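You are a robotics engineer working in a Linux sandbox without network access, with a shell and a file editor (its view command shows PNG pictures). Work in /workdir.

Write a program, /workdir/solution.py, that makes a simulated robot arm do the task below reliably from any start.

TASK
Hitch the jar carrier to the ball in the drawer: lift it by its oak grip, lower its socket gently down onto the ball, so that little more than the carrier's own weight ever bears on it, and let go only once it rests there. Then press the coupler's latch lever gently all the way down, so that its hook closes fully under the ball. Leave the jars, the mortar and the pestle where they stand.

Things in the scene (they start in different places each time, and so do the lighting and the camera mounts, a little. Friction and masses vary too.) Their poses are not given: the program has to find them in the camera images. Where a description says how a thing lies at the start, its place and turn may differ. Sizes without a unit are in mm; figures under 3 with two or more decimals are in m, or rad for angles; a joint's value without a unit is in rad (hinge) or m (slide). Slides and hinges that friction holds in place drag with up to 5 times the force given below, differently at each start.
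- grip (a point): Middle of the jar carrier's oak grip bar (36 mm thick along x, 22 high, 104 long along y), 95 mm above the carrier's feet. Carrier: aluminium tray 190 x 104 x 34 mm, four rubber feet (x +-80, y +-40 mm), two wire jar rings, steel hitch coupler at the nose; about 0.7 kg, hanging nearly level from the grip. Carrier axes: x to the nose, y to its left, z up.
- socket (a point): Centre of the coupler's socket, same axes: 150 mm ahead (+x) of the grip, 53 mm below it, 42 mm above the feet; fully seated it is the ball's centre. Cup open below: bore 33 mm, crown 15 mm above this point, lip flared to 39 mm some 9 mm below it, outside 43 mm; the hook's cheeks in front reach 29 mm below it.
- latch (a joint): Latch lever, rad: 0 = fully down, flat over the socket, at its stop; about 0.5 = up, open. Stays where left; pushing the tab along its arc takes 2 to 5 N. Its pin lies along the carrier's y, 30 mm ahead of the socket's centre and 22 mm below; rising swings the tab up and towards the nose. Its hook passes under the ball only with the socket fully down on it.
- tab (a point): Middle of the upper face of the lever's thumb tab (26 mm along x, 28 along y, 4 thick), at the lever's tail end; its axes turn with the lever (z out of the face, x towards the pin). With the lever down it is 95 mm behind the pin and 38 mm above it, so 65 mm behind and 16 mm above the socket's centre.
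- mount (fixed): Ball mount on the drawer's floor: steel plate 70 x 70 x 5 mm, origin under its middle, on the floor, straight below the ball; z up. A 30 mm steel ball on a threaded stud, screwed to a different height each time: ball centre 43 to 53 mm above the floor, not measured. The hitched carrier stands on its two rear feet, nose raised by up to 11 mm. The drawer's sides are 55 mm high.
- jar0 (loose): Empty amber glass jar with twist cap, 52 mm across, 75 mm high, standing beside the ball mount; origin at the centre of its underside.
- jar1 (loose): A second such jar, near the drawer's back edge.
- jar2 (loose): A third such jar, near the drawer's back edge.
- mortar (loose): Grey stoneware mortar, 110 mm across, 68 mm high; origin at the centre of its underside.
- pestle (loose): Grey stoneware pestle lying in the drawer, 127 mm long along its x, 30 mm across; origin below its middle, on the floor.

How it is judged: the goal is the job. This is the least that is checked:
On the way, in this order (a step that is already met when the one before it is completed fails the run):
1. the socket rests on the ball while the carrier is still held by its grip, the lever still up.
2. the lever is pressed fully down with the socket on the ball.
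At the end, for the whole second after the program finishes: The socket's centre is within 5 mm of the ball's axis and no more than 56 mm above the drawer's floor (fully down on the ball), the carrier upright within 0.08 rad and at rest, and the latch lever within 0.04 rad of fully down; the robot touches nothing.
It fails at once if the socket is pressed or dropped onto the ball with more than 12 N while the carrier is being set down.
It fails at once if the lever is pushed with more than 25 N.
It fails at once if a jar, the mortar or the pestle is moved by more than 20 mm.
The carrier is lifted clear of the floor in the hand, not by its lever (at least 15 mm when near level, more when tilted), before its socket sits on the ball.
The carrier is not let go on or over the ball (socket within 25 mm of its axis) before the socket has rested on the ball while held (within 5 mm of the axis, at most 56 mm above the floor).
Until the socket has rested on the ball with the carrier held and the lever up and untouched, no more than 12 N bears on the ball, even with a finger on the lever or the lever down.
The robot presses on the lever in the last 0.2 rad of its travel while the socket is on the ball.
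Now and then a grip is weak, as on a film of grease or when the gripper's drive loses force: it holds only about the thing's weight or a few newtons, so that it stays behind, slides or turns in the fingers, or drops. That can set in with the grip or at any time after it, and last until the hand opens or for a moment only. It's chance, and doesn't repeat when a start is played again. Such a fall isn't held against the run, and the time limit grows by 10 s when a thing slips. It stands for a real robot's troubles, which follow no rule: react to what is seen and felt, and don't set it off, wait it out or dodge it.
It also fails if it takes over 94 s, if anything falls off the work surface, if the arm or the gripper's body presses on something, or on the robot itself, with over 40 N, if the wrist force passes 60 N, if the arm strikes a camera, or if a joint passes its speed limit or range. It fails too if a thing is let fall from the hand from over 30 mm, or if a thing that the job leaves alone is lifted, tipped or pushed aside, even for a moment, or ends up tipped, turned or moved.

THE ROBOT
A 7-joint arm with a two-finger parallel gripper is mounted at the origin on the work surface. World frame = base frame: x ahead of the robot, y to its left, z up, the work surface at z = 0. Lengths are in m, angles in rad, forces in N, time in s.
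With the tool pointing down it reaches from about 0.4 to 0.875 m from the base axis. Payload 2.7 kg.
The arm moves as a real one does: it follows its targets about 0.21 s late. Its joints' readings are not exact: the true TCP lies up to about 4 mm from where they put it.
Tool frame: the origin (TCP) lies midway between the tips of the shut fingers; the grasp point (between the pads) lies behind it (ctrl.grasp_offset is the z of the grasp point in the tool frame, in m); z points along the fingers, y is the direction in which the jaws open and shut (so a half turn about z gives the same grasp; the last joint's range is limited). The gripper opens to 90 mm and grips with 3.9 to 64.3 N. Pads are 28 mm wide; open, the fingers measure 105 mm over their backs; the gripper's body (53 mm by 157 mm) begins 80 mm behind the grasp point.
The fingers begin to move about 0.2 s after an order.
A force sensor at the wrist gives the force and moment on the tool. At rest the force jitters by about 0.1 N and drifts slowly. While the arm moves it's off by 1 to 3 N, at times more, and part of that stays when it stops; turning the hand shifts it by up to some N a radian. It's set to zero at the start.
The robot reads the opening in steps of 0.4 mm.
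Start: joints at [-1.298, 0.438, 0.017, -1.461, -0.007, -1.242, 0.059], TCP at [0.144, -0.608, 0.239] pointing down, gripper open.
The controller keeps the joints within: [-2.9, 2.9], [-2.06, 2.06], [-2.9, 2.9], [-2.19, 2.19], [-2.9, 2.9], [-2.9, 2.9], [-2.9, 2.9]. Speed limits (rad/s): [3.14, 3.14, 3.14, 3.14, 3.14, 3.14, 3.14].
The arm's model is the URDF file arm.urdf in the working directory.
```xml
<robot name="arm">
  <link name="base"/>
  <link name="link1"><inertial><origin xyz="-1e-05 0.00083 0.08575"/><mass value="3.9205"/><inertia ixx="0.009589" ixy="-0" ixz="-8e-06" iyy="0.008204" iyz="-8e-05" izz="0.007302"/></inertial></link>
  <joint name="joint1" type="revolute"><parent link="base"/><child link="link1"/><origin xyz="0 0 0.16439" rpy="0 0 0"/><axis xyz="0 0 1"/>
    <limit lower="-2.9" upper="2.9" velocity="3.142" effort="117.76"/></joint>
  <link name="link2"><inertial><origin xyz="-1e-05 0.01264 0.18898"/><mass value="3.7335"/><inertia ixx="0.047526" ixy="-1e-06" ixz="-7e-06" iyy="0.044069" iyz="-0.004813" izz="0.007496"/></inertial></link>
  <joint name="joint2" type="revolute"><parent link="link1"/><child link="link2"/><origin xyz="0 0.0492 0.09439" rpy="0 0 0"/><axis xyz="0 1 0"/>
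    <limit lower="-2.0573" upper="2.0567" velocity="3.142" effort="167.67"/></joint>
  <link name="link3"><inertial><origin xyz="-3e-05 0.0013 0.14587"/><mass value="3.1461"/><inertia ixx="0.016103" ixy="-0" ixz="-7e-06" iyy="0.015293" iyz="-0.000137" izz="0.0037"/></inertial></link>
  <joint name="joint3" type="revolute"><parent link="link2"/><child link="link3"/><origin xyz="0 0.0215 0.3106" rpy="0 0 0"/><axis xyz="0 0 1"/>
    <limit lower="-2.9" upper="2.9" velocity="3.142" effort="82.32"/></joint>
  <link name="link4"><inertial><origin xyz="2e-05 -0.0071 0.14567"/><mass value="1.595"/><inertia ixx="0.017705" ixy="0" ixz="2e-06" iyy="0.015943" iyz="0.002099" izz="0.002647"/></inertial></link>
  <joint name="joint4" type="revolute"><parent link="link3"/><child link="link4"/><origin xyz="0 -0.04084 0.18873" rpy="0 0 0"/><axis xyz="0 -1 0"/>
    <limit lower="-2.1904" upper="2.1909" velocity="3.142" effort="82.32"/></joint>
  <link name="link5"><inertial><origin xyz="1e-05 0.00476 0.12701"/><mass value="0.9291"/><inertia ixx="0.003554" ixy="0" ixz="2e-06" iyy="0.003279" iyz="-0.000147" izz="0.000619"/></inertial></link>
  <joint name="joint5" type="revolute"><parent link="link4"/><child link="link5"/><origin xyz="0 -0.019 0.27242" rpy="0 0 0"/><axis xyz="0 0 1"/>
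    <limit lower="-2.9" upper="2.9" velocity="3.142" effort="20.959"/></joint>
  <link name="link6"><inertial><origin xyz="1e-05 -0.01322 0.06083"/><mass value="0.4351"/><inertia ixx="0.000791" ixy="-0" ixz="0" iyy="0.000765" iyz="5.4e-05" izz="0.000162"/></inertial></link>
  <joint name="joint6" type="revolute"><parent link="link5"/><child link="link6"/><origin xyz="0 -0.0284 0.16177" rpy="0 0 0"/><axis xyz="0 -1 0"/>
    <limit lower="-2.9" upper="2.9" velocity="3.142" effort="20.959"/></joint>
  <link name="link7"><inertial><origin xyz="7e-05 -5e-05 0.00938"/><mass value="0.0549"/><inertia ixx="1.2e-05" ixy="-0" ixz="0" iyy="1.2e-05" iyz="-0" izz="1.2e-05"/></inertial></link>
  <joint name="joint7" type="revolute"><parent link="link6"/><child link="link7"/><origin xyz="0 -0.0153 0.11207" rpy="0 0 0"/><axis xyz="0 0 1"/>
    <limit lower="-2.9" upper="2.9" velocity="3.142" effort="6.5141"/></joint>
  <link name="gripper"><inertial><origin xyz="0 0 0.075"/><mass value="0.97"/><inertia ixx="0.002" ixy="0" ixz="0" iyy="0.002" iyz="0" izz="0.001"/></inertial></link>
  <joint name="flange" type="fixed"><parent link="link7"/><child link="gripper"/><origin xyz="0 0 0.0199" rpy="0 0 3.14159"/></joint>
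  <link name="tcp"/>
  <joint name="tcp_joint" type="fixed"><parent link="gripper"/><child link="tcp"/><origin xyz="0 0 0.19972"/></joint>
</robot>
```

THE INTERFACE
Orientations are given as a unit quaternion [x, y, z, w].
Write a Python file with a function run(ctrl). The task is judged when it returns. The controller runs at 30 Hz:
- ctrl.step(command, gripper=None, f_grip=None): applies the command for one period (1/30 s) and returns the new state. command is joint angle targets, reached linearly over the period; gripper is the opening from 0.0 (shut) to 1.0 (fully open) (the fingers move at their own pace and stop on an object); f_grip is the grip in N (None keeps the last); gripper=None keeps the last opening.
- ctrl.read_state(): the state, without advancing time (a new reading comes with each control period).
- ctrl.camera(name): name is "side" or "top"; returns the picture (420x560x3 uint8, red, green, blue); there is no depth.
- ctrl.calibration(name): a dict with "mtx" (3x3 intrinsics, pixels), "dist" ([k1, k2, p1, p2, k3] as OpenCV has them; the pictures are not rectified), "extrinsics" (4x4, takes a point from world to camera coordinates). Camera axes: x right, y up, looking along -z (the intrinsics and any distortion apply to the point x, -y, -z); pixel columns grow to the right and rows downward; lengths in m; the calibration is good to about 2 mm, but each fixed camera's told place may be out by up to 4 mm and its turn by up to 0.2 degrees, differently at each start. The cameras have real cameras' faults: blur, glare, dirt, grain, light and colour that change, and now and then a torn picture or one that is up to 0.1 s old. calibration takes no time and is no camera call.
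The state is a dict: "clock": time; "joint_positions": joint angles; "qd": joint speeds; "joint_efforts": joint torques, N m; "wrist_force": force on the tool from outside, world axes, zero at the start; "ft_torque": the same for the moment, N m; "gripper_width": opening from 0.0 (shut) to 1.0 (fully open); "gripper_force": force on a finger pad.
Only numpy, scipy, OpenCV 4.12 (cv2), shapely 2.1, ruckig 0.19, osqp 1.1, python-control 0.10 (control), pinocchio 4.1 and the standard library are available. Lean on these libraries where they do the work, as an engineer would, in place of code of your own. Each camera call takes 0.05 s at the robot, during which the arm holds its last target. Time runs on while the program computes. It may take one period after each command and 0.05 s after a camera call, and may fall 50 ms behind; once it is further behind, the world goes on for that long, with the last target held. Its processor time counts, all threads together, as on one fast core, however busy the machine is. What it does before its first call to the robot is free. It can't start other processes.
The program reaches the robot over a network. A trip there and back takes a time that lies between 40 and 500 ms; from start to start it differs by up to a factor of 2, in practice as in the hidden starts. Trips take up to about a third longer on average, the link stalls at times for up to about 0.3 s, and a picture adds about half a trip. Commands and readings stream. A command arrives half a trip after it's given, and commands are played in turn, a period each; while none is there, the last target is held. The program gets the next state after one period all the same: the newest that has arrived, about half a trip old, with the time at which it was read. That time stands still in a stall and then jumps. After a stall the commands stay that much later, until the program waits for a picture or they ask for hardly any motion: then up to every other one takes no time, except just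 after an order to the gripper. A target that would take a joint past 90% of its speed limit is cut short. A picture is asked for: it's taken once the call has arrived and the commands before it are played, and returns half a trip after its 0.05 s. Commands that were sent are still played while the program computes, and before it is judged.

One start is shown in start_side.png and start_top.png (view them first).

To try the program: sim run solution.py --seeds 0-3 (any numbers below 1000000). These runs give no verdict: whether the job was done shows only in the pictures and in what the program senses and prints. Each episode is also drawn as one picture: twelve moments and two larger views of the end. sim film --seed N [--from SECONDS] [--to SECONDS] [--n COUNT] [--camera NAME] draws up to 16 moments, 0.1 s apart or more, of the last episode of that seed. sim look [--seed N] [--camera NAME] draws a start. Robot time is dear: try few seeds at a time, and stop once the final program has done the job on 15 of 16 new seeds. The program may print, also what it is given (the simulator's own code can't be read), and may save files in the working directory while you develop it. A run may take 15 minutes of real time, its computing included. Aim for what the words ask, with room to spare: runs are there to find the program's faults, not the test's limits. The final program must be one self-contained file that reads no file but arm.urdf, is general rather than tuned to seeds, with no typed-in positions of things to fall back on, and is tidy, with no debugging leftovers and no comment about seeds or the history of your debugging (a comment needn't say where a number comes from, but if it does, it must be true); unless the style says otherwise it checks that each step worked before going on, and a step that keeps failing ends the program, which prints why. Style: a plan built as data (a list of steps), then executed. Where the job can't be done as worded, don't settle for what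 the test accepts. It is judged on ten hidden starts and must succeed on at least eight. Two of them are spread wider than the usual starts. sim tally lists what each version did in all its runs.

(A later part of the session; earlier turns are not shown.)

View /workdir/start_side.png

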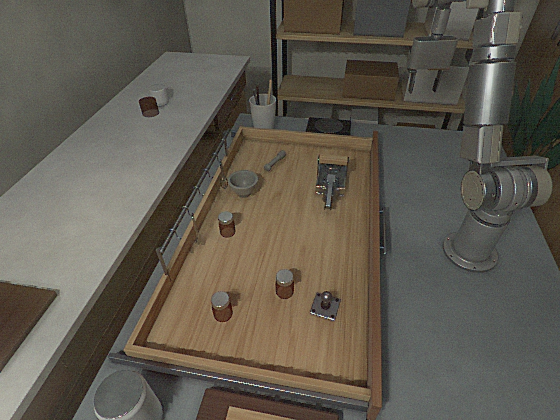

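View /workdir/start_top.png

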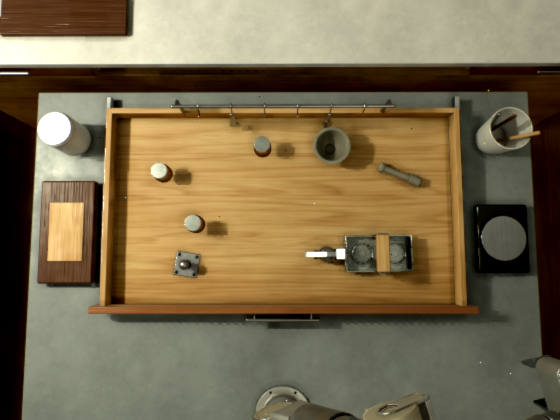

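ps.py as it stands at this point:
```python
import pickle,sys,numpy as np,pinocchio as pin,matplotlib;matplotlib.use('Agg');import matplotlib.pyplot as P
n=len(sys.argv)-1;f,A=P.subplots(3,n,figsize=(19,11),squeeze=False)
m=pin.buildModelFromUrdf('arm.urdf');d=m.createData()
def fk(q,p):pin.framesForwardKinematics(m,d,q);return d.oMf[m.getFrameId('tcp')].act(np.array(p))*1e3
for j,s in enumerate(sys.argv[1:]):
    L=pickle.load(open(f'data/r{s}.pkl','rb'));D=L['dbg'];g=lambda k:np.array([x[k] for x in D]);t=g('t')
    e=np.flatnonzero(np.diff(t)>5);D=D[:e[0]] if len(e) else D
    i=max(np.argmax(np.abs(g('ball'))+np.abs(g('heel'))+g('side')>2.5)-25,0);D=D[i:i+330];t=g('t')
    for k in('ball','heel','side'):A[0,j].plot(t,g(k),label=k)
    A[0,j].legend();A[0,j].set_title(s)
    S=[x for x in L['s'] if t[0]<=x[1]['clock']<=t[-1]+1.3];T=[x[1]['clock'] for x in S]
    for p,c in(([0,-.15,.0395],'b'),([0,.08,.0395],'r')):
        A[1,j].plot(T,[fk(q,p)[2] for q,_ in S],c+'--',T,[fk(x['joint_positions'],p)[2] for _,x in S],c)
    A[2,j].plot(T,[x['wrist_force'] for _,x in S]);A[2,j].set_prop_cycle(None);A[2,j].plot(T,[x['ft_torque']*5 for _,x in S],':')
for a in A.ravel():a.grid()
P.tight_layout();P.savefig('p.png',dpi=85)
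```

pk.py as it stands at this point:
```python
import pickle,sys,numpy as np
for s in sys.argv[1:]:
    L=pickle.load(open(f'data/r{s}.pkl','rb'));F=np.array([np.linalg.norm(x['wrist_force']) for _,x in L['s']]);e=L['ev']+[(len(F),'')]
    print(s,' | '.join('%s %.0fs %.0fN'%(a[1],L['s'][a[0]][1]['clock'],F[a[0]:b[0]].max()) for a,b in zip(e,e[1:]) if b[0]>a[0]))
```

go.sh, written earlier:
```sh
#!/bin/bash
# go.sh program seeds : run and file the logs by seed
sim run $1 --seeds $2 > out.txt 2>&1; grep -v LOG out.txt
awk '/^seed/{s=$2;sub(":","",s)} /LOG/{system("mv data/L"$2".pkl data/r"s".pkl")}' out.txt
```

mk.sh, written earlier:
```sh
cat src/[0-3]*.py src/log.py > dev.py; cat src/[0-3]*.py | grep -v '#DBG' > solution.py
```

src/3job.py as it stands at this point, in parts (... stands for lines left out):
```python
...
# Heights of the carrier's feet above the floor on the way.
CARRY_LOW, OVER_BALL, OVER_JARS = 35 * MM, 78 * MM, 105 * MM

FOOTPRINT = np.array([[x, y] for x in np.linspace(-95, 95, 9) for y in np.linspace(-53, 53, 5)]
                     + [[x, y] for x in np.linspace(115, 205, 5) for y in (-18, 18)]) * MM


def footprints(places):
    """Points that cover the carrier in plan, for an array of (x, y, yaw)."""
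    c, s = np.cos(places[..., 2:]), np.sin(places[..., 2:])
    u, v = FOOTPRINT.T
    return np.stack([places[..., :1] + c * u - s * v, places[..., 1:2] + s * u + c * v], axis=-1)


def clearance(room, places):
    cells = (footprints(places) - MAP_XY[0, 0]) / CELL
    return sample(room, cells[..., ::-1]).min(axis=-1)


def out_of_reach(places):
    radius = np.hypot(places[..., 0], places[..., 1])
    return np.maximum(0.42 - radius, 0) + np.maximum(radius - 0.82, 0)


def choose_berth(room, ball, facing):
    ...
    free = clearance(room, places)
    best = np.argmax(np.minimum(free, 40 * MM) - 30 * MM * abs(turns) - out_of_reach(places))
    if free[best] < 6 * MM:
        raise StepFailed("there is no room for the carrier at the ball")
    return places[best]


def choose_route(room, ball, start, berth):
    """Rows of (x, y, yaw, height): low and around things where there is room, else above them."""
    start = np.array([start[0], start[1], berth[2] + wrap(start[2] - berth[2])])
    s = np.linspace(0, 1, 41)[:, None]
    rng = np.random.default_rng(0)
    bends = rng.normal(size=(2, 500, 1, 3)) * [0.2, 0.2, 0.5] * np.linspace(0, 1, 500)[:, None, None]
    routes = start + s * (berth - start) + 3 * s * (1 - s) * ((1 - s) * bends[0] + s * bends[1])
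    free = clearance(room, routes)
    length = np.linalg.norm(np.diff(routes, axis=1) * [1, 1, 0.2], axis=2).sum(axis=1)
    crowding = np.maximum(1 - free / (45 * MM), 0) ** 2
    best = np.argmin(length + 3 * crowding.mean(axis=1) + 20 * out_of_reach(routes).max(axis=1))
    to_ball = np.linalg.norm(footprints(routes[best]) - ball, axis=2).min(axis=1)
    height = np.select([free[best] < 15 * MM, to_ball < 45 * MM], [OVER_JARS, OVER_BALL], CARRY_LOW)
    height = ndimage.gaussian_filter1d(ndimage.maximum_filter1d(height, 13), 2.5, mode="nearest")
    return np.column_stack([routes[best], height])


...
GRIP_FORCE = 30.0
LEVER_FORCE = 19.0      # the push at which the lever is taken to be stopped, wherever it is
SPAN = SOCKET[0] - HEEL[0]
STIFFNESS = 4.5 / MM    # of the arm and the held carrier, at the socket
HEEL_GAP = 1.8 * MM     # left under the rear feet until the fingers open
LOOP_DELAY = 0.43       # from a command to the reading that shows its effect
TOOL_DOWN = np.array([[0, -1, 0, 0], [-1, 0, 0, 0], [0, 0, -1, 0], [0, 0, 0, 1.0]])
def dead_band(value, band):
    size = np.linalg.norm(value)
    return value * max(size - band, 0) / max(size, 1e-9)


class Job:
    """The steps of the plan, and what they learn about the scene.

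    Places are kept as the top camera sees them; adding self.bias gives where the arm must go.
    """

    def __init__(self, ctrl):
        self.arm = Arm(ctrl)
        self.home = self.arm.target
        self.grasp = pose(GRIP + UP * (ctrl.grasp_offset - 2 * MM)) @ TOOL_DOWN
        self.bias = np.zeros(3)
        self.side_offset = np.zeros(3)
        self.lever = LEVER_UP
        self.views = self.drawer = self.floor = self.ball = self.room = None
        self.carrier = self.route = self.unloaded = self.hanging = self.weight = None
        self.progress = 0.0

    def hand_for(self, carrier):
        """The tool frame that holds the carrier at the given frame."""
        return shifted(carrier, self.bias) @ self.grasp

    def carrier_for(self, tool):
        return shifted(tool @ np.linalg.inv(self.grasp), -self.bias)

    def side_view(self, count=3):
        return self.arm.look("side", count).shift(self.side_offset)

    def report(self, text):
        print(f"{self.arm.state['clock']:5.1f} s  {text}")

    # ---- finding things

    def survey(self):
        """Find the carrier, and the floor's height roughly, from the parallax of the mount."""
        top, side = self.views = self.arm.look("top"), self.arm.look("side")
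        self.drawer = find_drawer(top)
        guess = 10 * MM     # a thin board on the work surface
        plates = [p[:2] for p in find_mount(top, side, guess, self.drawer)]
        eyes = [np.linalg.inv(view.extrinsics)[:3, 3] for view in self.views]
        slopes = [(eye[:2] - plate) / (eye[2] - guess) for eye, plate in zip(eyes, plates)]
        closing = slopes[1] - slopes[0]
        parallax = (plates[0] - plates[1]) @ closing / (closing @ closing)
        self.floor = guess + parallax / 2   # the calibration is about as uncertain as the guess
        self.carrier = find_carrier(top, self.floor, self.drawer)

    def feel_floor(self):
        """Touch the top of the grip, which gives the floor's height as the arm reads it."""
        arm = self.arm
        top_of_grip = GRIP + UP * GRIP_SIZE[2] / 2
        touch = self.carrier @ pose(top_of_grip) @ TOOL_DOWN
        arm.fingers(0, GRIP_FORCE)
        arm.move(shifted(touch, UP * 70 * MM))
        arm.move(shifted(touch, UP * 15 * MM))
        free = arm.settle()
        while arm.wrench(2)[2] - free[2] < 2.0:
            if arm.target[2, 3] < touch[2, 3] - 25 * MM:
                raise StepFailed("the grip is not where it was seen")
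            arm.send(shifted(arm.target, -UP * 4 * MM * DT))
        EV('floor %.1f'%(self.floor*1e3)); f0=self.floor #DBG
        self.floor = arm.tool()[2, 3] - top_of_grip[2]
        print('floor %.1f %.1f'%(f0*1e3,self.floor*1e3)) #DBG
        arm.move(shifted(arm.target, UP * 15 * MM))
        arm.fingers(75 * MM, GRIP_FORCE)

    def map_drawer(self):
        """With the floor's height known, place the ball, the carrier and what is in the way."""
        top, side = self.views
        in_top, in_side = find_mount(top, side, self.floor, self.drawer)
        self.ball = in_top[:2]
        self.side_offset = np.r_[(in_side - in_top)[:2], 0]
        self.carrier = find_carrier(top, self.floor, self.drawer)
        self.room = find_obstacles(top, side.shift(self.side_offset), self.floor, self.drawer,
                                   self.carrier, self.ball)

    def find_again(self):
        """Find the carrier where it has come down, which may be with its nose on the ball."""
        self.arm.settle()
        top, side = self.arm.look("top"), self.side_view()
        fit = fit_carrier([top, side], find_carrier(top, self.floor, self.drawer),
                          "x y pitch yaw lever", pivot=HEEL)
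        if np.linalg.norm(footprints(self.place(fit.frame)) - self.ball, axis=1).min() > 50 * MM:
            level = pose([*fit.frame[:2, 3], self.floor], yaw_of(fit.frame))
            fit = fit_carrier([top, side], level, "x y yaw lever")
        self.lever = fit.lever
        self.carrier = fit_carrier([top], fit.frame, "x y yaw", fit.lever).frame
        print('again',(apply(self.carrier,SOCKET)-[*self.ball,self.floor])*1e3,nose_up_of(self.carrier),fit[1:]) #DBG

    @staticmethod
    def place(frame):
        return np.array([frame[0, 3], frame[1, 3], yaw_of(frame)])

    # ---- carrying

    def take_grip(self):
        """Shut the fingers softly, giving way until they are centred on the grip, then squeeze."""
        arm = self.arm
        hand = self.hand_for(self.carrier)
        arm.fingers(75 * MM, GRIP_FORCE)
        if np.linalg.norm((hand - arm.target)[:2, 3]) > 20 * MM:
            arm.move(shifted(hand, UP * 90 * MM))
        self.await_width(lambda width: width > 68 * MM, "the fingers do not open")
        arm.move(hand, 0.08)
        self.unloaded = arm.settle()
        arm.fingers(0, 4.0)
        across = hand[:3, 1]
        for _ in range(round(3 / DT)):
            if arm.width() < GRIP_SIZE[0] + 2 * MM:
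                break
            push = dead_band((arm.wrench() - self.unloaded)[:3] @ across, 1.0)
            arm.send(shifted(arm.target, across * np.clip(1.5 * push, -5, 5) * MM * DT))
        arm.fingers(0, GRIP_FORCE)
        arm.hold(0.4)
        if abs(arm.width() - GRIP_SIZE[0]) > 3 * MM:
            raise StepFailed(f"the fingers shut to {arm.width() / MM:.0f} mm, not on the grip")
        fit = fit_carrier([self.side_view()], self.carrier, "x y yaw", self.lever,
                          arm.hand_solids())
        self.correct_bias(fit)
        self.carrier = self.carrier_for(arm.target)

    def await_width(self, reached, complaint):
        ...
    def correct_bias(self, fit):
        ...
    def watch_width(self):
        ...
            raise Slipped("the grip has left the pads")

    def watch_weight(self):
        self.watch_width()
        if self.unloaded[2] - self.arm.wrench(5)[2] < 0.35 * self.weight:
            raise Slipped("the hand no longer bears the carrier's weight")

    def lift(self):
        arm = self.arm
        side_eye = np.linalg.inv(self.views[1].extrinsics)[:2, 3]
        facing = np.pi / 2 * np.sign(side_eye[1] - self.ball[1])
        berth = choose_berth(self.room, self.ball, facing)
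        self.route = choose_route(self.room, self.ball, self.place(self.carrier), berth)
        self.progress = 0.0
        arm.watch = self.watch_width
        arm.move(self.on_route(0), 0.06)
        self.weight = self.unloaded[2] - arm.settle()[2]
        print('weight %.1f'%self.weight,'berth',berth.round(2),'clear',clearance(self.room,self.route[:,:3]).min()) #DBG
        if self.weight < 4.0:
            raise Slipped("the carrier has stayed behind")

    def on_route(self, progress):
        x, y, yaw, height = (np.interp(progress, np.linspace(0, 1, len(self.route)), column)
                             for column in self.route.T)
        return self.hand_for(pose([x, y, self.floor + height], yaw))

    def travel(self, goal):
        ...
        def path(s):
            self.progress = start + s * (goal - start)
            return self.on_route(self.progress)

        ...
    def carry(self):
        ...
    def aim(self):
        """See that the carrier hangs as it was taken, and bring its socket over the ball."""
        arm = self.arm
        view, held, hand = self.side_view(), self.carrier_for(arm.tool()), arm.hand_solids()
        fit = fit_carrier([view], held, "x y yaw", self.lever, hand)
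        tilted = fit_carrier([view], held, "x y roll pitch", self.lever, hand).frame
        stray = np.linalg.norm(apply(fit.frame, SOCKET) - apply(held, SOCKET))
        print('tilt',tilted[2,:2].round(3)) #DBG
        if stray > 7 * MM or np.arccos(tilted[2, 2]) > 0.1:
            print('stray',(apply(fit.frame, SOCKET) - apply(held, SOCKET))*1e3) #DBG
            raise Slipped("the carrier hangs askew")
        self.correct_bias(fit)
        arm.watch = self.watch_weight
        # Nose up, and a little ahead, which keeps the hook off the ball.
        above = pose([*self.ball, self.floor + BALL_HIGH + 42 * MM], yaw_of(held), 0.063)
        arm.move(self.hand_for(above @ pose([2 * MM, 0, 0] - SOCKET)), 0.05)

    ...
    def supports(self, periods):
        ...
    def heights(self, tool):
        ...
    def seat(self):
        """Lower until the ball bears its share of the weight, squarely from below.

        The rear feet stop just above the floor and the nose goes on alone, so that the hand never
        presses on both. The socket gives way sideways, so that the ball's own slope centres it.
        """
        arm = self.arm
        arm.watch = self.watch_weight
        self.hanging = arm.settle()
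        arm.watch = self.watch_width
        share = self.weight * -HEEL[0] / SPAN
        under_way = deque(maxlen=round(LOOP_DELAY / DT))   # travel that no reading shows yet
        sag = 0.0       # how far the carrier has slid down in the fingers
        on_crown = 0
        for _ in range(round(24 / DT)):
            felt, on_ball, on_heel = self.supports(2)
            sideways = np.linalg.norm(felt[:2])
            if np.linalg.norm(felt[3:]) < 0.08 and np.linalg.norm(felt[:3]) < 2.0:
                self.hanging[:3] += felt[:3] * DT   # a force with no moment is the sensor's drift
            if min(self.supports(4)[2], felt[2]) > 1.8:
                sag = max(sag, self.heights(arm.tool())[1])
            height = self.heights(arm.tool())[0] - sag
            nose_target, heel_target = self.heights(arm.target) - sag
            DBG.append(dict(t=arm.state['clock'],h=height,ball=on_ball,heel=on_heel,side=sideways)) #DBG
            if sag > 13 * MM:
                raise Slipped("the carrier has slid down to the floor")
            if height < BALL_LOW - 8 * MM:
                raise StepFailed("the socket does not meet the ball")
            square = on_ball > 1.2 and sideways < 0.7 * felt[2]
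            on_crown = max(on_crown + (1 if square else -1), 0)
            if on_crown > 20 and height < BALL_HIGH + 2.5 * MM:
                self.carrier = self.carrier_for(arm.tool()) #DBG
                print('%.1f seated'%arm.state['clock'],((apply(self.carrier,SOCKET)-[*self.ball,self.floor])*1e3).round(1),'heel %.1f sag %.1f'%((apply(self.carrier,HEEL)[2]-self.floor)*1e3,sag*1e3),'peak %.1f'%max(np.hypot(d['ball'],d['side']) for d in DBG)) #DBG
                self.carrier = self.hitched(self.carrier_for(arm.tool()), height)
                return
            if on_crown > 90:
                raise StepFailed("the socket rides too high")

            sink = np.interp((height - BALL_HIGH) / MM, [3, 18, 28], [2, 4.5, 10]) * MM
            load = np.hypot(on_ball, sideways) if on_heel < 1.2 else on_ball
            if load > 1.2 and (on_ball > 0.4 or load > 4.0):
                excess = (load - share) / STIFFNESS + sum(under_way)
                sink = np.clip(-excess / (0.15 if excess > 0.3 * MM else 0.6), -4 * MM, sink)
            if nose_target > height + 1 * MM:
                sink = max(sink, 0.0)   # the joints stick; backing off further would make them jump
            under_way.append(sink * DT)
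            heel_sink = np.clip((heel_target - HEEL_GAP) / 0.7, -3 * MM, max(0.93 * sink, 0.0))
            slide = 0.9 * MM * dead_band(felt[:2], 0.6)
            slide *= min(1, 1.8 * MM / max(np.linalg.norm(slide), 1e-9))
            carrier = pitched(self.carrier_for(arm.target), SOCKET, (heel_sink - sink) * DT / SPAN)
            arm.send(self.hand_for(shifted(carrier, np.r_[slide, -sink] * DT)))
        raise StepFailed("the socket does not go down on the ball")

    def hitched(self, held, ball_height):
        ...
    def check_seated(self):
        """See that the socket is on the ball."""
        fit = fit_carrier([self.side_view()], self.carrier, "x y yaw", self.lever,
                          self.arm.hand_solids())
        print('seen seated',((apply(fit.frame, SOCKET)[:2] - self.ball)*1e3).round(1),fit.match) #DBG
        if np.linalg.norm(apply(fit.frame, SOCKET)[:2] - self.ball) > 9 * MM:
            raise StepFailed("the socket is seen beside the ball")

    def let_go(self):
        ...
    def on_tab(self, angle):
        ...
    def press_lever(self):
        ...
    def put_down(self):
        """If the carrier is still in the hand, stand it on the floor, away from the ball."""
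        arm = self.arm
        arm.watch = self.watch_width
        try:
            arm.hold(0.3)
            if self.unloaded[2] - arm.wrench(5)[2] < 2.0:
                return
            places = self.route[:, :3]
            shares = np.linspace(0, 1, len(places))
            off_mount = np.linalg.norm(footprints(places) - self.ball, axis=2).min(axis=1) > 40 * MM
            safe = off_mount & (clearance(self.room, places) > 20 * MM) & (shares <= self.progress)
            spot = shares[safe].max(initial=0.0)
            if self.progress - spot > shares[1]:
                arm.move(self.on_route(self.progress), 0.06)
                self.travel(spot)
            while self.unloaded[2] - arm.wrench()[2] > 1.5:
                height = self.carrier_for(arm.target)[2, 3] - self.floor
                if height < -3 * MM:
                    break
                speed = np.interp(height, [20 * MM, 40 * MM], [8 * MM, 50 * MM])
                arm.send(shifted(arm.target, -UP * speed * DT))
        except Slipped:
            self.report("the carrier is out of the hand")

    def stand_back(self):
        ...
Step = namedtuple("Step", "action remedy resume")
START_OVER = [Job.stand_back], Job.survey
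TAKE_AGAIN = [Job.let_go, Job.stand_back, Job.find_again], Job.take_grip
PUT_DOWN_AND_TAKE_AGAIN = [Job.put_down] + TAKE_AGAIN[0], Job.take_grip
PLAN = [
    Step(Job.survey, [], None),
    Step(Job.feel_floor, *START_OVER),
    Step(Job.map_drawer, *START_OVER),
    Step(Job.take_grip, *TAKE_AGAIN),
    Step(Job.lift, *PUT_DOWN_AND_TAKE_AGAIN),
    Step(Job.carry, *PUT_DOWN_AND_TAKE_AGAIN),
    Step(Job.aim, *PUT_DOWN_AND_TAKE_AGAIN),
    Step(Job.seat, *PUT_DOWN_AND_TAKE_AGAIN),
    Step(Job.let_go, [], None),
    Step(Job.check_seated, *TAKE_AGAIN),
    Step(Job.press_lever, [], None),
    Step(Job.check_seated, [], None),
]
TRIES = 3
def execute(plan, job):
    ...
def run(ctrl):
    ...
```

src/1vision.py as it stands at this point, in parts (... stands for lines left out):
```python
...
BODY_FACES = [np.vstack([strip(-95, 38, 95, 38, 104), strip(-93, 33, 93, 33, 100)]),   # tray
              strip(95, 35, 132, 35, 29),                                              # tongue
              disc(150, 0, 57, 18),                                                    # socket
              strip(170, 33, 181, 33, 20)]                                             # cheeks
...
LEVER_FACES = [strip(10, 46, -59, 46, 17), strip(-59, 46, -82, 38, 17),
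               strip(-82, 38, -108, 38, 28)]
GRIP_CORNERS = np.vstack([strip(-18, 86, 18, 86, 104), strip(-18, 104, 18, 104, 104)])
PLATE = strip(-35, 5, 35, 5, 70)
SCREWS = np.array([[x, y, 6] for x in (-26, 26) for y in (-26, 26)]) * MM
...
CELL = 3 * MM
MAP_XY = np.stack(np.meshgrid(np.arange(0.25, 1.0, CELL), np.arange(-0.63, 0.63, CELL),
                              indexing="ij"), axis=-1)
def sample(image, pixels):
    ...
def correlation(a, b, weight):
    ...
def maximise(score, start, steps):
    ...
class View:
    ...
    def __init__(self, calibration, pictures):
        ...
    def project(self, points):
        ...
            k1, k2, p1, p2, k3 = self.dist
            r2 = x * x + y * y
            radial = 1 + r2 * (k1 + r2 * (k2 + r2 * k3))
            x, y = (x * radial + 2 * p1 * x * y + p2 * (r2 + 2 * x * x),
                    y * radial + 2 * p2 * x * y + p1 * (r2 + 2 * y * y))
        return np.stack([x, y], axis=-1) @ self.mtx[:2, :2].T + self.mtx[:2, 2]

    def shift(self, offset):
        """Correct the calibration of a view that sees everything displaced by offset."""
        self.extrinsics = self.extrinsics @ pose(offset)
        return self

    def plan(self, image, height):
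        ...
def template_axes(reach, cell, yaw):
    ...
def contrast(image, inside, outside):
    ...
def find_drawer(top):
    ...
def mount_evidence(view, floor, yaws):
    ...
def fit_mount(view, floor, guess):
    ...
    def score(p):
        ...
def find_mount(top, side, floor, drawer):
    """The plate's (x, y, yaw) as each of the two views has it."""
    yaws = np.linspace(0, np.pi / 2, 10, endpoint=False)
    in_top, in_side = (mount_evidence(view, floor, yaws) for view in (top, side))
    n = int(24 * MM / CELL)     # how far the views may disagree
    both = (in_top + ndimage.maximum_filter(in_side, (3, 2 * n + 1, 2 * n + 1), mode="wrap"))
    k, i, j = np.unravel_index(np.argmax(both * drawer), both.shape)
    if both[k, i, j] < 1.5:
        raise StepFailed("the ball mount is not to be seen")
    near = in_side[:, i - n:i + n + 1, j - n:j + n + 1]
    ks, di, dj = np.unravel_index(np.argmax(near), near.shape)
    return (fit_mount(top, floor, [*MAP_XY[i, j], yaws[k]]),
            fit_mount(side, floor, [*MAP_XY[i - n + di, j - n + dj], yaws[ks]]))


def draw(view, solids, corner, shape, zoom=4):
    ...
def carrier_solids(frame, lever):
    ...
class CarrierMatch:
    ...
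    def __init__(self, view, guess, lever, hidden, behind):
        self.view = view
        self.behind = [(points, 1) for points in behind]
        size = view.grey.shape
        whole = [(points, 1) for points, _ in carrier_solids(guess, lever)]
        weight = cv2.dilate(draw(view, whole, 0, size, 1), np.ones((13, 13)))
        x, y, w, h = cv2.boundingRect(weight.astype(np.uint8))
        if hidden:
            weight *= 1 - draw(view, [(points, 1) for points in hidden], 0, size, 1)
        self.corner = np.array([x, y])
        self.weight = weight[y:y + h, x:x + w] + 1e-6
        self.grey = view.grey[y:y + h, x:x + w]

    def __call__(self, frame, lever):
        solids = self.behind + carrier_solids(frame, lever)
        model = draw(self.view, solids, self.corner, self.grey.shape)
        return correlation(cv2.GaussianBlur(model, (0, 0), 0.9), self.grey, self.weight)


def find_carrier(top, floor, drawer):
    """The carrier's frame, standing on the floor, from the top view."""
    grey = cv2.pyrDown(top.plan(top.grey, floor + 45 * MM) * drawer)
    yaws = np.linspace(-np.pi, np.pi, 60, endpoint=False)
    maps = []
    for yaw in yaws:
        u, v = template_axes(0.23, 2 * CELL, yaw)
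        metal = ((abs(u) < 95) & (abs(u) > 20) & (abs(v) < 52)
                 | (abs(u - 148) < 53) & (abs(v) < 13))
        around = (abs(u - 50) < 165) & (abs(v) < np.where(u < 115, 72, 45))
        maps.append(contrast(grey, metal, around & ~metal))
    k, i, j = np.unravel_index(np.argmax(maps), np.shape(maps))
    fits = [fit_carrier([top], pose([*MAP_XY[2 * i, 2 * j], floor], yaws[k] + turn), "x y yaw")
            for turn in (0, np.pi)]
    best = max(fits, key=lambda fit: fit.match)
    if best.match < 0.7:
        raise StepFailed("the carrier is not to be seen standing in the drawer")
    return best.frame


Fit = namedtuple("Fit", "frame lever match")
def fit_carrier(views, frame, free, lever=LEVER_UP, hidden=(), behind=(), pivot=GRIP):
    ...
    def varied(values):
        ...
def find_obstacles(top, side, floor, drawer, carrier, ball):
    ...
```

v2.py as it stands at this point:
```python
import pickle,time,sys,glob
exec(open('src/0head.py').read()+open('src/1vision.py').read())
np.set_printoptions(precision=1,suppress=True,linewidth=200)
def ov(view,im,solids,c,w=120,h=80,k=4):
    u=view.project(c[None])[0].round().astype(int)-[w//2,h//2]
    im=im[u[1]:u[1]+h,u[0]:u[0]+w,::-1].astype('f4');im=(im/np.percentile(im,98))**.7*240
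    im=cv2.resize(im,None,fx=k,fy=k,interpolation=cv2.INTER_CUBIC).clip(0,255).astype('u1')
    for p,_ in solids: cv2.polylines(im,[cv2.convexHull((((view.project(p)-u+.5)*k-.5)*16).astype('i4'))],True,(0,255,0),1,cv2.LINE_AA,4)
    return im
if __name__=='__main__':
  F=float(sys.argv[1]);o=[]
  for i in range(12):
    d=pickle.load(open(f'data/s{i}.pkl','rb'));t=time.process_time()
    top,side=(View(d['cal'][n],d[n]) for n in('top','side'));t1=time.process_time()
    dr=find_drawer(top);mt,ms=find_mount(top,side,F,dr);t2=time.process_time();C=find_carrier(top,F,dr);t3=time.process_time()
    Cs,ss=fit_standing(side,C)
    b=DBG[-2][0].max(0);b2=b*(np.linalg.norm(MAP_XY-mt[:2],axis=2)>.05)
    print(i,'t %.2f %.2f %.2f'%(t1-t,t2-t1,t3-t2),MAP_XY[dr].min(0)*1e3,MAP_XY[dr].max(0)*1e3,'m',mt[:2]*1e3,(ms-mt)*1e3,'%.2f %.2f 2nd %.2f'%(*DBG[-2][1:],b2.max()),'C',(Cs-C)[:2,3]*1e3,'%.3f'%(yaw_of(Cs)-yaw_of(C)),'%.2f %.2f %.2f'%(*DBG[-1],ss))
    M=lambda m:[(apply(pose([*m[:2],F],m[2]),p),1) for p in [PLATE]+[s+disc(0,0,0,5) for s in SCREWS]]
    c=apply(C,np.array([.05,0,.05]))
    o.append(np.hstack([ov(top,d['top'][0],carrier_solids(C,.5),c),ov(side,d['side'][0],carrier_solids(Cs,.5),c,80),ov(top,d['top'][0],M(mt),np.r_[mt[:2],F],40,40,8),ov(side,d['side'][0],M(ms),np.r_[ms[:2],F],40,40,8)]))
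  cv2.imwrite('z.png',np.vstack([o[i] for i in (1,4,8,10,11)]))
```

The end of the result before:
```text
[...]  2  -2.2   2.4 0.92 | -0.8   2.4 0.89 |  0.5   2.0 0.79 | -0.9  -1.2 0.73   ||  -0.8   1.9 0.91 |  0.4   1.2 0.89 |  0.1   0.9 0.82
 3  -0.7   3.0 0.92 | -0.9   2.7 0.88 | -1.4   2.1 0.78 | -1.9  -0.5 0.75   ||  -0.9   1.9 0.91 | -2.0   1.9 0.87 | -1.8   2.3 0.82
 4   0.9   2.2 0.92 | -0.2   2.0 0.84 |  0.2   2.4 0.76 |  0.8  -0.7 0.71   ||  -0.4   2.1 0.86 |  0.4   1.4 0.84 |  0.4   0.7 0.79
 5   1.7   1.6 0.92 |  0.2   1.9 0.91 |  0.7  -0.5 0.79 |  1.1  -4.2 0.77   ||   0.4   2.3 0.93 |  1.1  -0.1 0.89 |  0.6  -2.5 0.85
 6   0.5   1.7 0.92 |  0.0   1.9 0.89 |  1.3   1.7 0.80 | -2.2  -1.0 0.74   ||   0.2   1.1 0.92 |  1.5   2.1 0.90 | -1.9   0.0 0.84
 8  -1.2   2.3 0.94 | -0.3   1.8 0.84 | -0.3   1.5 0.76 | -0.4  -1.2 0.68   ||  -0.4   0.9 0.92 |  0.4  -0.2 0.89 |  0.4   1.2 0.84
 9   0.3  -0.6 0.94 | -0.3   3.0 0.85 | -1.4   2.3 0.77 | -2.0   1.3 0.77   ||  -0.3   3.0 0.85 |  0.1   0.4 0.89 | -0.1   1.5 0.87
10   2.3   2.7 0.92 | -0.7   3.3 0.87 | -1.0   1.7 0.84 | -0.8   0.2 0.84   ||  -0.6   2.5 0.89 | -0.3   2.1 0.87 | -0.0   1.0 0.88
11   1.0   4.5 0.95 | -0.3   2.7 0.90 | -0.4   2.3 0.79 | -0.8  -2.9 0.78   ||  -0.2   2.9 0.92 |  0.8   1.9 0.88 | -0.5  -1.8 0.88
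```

```bash
cd /workdir; python - <<'E'
import re
s=open('src/3job.py').read()
def cut(a,b,new):
    global s
    i=s.index(a);j=s.index(b,i);s=s[:i]+new+s[j:]
def rep(a,b):
    global s
    assert a in s,a
    s=s.replace(a,b)
rep('def footprints(','''def place_of(frame):
    return np.array([frame[0, 3], frame[1, 3], yaw_of(frame)])


def footprints(''')
rep('def out_of_reach(','''def distance_to(point, places):
    return np.linalg.norm(footprints(places) - point, axis=-1).min(axis=-1)


def out_of_reach(''')
cut('def choose_route','    s = np.linspace','''def choose_parking(room, ball, place):
    """The nearest (x, y, yaw) at which the carrier can stand clear of everything."""
    shifts = np.mgrid[-20:21, -20:21, 0:1].reshape(3, -1).T * 10 * MM
    places = place + shifts
    crowding = (np.maximum(25 * MM - clearance(room, places), 0) + out_of_reach(places)
                + np.maximum(60 * MM - distance_to(ball, places), 0))
    return places[np.argmin(np.linalg.norm(shifts, axis=1) + 30 * crowding)]


def choose_route(room, ball, start, goal):
    """Rows of (x, y, yaw, height): low and around things where there is room, else above them."""
    start = np.array([start[0], start[1], goal[2] + wrap(start[2] - goal[2])])
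''')
rep('s * (berth - start)','s * (goal - start)')
rep("    bends = rng.normal(size=(2, 500, 1, 3)) * [0.2, 0.2, 0.5] * np.linspace(0, 1, 500)[:, None, None]","    spread = np.linspace(0, 1, 500)[:, None, None] * [0.2, 0.2, 0.5]\n    bends = rng.normal(size=(2, *spread.shape)) * spread")
rep("np.linalg.norm(footprints(routes[best]) - ball, axis=2).min(axis=1)","distance_to(ball, routes[best])")
rep("78 * MM","82 * MM")
cut("        self.views = self.drawer","\n    def hand_for","""        self.views = self.drawer = self.floor = self.ball = self.plate = self.room = None
        self.carrier = self.route = self.unloaded = self.hanging = self.weight = None
""")
rep('''    def report(''','''    def fit_near_hand(self, view, guess, free="x y yaw"):
        return fit_carrier([view], guess, free, self.lever, self.arm.hand_solids(), [self.plate])

    def off_ball(self, carrier):
        return np.linalg.norm(apply(carrier, SOCKET)[:2] - self.ball)

    def report(''')
rep('''    def side_view(self, count=3):
        return self.arm.look("side", count)''','''    def side_view(self):
        return self.arm.look("side")''')
rep("        self.side_offset = np.r_[(in","        self.plate = apply(pose([*self.ball, self.floor], in_top[2]), PLATE)\n        self.side_offset = np.r_[(in")
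cut("        fit = fit_carrier([top, side], find_c","        print('again'",'''        plate = [self.plate]
        level = find_carrier(top, self.floor, self.drawer, plate)
        free = "x y yaw lever"
        if distance_to(self.ball, place_of(level)) < 25 * MM:
            free += " pitch"
        fit = fit_carrier([top, side], level, free, behind=plate, pivot=HEEL)
        self.lever = LEVER_UP
        self.carrier = fit_carrier([top], fit.frame, "x y yaw", fit.lever, behind=plate).frame
''')
cut("    @staticmethod\n    def place","    # ---- carrying","")
cut('        fit = fit_carrier([self.side_view()], self.carrier','        self.carrier = self.carrier_for(arm.target)','        self.correct_bias(self.fit_near_hand(self.side_view(), self.carrier))\n')
cut('    def lift(self)','        self.weight =','''    def lift(self):
        """Choose where and how to carry the carrier, raise it, and weigh it."""
        arm = self.arm
        # With its nose to the side camera, the hand hides neither the socket nor the ball.
        facing = np.pi / 2 * np.sign(self.views[1].eye()[1] - self.ball[1])
        arm.watch = self.watch_width
        self.start_route(choose_berth(self.room, self.ball, facing))
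''')
rep("'berth',berth.round(2)","'berth',self.route[-1].round(2)")
rep("np.linalg.inv(view.extrinsics)[:3, 3] for","view.eye() for")
rep("        self.carrier = self.carrier_for(arm.target)\n","")
cut('    def on_route','    def aim','''    def start_route(self, goal):
        """Plan a route for the held carrier and go to its height; slowly, if off the ball."""
        arm = self.arm
        held = self.carrier_for(arm.target)
        self.route = choose_route(self.room, self.ball, place_of(held), goal)
        depth = BALL_HIGH + 25 * MM - self.heights(arm.target)[0]
        if self.off_ball(held) < 25 * MM and depth > 0:
            arm.move(shifted(arm.target, UP * depth), 15 * MM)
        arm.move(self.on_route(0), 0.06)

    def on_route(self, progress):
        x, y, yaw, height = (np.interp(progress, np.linspace(0, 1, len(self.route)), column)
                             for column in self.route.T)
        return self.hand_for(pose([x, y, self.floor + height], yaw))

    def travel(self):
        steps = np.linalg.norm(np.diff(self.route, axis=0) * [1, 1, 0.2, 1], axis=1)
        if steps.sum() > 1 * MM:
            self.arm.follow(self.on_route, 1.0 + steps.sum() / 0.18)

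    def carry(self):
        self.arm.watch = self.watch_weight
        self.travel()
        self.arm.settle()

''')
cut('        view, held, hand =','        stray =','''        view, held = self.side_view(), self.carrier_for(arm.tool())
        fit = self.fit_near_hand(view, held)
        tilted = self.fit_near_hand(view, held, "x y roll pitch").frame
''')
cut('        fit = fit_carrier([self.side_view()], self.carrier',"        print('seen seated",'        fit = self.fit_near_hand(self.side_view(), self.carrier)\n')
rep("np.linalg.norm(apply(fit.frame, SOCKET)[:2] - self.ball) > 9","self.off_ball(fit.frame) > 9")
cut("            places = self.route[:, :3]","            while self.unloaded",'''            here = place_of(self.carrier_for(arm.target))
            self.start_route(choose_parking(self.room, self.ball, here))
            self.travel()
''')
rep("        self.carrier = self.carrier_for(arm.tool()) #DBG","        self.carrier = self.carrier_for(arm.tool()) #DBG")
open('src/3job.py','w').write(s)
s=open('src/1vision.py').read()
rep('    def shift(self','    def eye(self):\n        return np.linalg.inv(self.extrinsics)[:3, 3]\n\n    def shift(self')
rep("def find_carrier(top, floor, drawer):","def find_carrier(top, floor, drawer, behind=()):")
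rep('''yaws[k] + turn), "x y yaw")
''','''yaws[k] + turn), "x y yaw",
                        behind=behind)
''')
open('src/1vision.py','w').write(s)
E
sh mk.sh; ./go.sh dev.py 12-19 | grep -v drawn; python ps.py 12 13 14 15 16 17;python pk.py {12..19}
```

View /workdir/p.png

```text
seed 12: ran (50.41 s, 0.84 s of it while the program computed)
  peaks (forces smoothed over 0.04 s; joint_speed as a share of its limit): {'wrist_N': 15.13, 'joint_speed': 0.33}
  printed:
    floor 10.8 12.6
    bias err [ 1.6 -4.3 -0.2] 0.96
    weight 7.1 berth [0.41 0.16 1.57 0.08] clear 0.042376768
    tilt [0.    0.018]
    bias err [0.8 0.5 0. ] 0.92
    33.8 seated [ 0.4  2.1 45.4] heel 2.2 sag 0.0 peak 7.3
    seen seated [-0.2  0.4] 0.9276677370071411
    press angle -0.025 short 0.2 drag 9.9
    press peak 15.6
    seen seated [ 0.8 -3. ] 0.8868958353996277
     48.2 s  the carrier is hitched and latched
seed 13: ran (50.38 s, 0.82 s of it while the program computed)
  peaks (forces smoothed over 0.04 s; joint_speed as a share of its limit): {'wrist_N': 12.0, 'joint_speed': 0.33}
  printed:
    floor 10.3 12.9
    bias err [ 1.3 -0.3 -0.1] 0.96
    weight 6.7 berth [ 0.59 -0.02  1.57  0.08] clear 0.04334533
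    tilt [-0.032  0.   ]
    bias err [ 0.4 -5.8 -0. ] 0.93
    34.4 seated [ 1.6  3.3 43. ] heel 2.0 sag 0.0 peak 6.7
    seen seated [-0.4  1.9] 0.9014232158660889
    press angle -0.020 short 0.2 drag 7.7
    press peak 12.0
    seen seated [0.4 0.1] 0.8455789089202881
     48.3 s  the carrier is hitched and latched
seed 14: ran (49.33 s, 0.81 s of it while the program computed)
  peaks (forces smoothed over 0.04 s; joint_speed as a share of its limit): {'wrist_N': 9.06, 'joint_speed': 0.35}
  printed:
    floor 12.2 12.9
    bias err [ 3.7 -3.5 -0.2] 0.96
    weight 6.0 berth [0.49 0.13 1.57 0.08] clear 0.024295257
    tilt [-0.01 -0.  ]
    bias err [ 0.  -1.5 -0. ] 0.93
    33.1 seated [ 0.2  2.1 48.5] heel 2.0 sag 0.0 peak 5.3
    seen seated [-1.2  1.7] 0.90799480676651
    press angle -0.010 short 0.0 drag 3.7
    press peak 8.8
    seen seated [-1.1  1.3] 0.8604233860969543
     47.0 s  the carrier is hitched and latched
seed 15: ran (52.92 s, 0.8 s of it while the program computed)
  peaks (forces smoothed over 0.04 s; joint_speed as a share of its limit): {'wrist_N': 19.46, 'joint_speed': 0.35}
  printed:
    floor 10.0 12.8
    bias err [ 3.  -3.6 -0.2] 0.90
    weight 8.3 berth [0.43 0.03 1.57 0.08] clear 0.029718751
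    tilt [-0.058  0.001]
    bias err [-0.3 -2.1 -0. ] 0.93
    36.2 seated [ 0.4  2.1 42.1] heel 2.1 sag 0.0 peak 7.2
    seen seated [-1.2  2.2] 0.9219779968261719
    press angle -0.015 short -0.4 drag 2.8
    press peak 9.7
    seen seated [-2.1  2.6] 0.869194507598877
     50.6 s  the carrier is hitched and latched
seed 16: ran (47.91 s, 0.88 s of it while the program computed)
  peaks (forces smoothed over 0.04 s; joint_speed as a share of its limit): {'wrist_N': 13.1, 'joint_speed': 0.34}
  printed:
    floor 10.5 12.6
    bias err [-0.7  3.  -0. ] 0.96
    weight 7.6 berth [0.45 0.16 1.57 0.08] clear 0.051842783
    tilt [0.003 0.007]
    bias err [ 1.5 -1.3 -0. ] 0.92
    31.7 seated [ 0.3  2.2 48.7] heel 2.0 sag 0.0 peak 2.7
    seen seated [0.6 1.5] 0.9108747243881226
    press angle -0.027 short -0.1 drag 7.7
    press peak 13.0
    seen seated [0.7 1.3] 0.8424610495567322
     45.9 s  the carrier is hitched and latched
seed 17: ran (53.39 s, 0.78 s of it while the program computed)
  peaks (forces smoothed over 0.04 s; joint_speed as a share of its limit): {'wrist_N': 13.04, 'joint_speed': 0.32}
  printed:
    floor 14.8 13.0
    bias err [ 3.6 -7.4 -0.1] 0.95
    weight 6.6 berth [0.6  0.08 1.57 0.08] clear 0.037073012
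    tilt [-0.04  -0.051]
    bias err [ 1.7  0.9 -0. ] 0.92
    37.1 seated [-0.5  0.7 44.6] heel 2.2 sag 0.0 peak 5.0
    seen seated [ 1.  -0.3] 0.9075143933296204
    press angle -0.011 short 0.0 drag 3.7
    press peak 8.2
    seen seated [-0.9 -1.1] 0.8478464484214783
     51.0 s  the carrier is hitched and latched
seed 18: ran (46.26 s, 0.84 s of it while the program computed)
  peaks (forces smoothed over 0.04 s; joint_speed as a share of its limit): {'wrist_N': 14.01, 'joint_speed': 0.31}
  printed:
    floor 7.5 13.2
    bias err [ 5.6 -5.5 -0.1] 0.97
    weight 6.8 berth [0.48 0.11 1.57 0.08] clear 0.036935758
    tilt [-0.007  0.003]
    bias err [-1.8  3.2 -0. ] 0.93
    29.7 seated [ 0.1  1.6 51.6] heel 2.1 sag 0.0 peak 4.4
    seen seated [1.4 3.1] 0.8987842798233032
    press angle -0.030 short -0.1 drag 9.4
    press peak 14.0
    seen seated [-0.4  0.6] 0.8514152765274048
     44.1 s  the carrier is hitched and latched
seed 19: ran (49.36 s, 0.77 s of it while the program computed)
  peaks (forces smoothed over 0.04 s; joint_speed as a share of its limit): {'wrist_N': 9.26, 'joint_speed': 0.29}
  printed:
    floor 12.7 12.4
    bias err [ 3.4 -7.  -0.2] 0.95
    weight 7.3 berth [0.53 0.14 1.57 0.08] clear 0.043662693
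    tilt [-0.029 -0.019]
    bias err [1.8 1.7 0. ] 0.91
    33.8 seated [-0.1  2.  46. ] heel 1.8 sag 0.0 peak 2.8
    seen seated [0.7 1.5] 0.9064661264419556
    press angle -0.010 short 0.1 drag 4.4
    press peak 9.0
    seen seated [-0.5 -0.7] 0.8367519378662109
     47.3 s  the carrier is hitched and latched
8 run
12 feel floor 2s 4N | floor 10.8 9s 10N | take grip 10s 4N | lift 13s 9N | carry 15s 8N | aim 19s 7N | seat 20s 8N | let go 34s 4N | press lever 36s 16N
13 feel floor 2s 3N | floor 10.3 9s 10N | take grip 10s 5N | lift 13s 7N | carry 15s 7N | aim 18s 6N | seat 19s 7N | let go 34s 2N | press lever 36s 12N
14 feel floor 2s 3N | floor 12.2 10s 9N | take grip 10s 5N | lift 14s 8N | carry 16s 8N | aim 20s 7N | seat 21s 7N | let go 33s 3N | press lever 35s 9N
15 feel floor 2s 6N | floor 10.0 9s 14N | take grip 10s 5N | lift 15s 9N | carry 16s 10N | aim 20s 8N | seat 21s 8N | let go 36s 2N | press lever 39s 10N
16 feel floor 2s 3N | floor 10.5 9s 8N | take grip 9s 2N | lift 13s 10N | carry 14s 9N | aim 18s 8N | seat 19s 8N | let go 32s 5N | press lever 34s 13N
17 feel floor 2s 3N | floor 14.8 10s 10N | take grip 11s 4N | lift 15s 8N | carry 16s 8N | aim 21s 7N | seat 21s 7N | let go 37s 2N | press lever 39s 9N
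18 feel floor 2s 3N | floor 7.5 8s 7N | take grip 9s 4N | lift 12s 9N | carry 14s 9N | aim 18s 7N | seat 19s 8N | let go 30s 3N | press lever 32s 14N
19 feel floor 2s 3N | floor 12.7 9s 9N | take grip 10s 5N | lift 14s 9N | carry 15s 9N | aim 19s 8N | seat 20s 8N | let go 34s 5N | press lever 36s 9N
```

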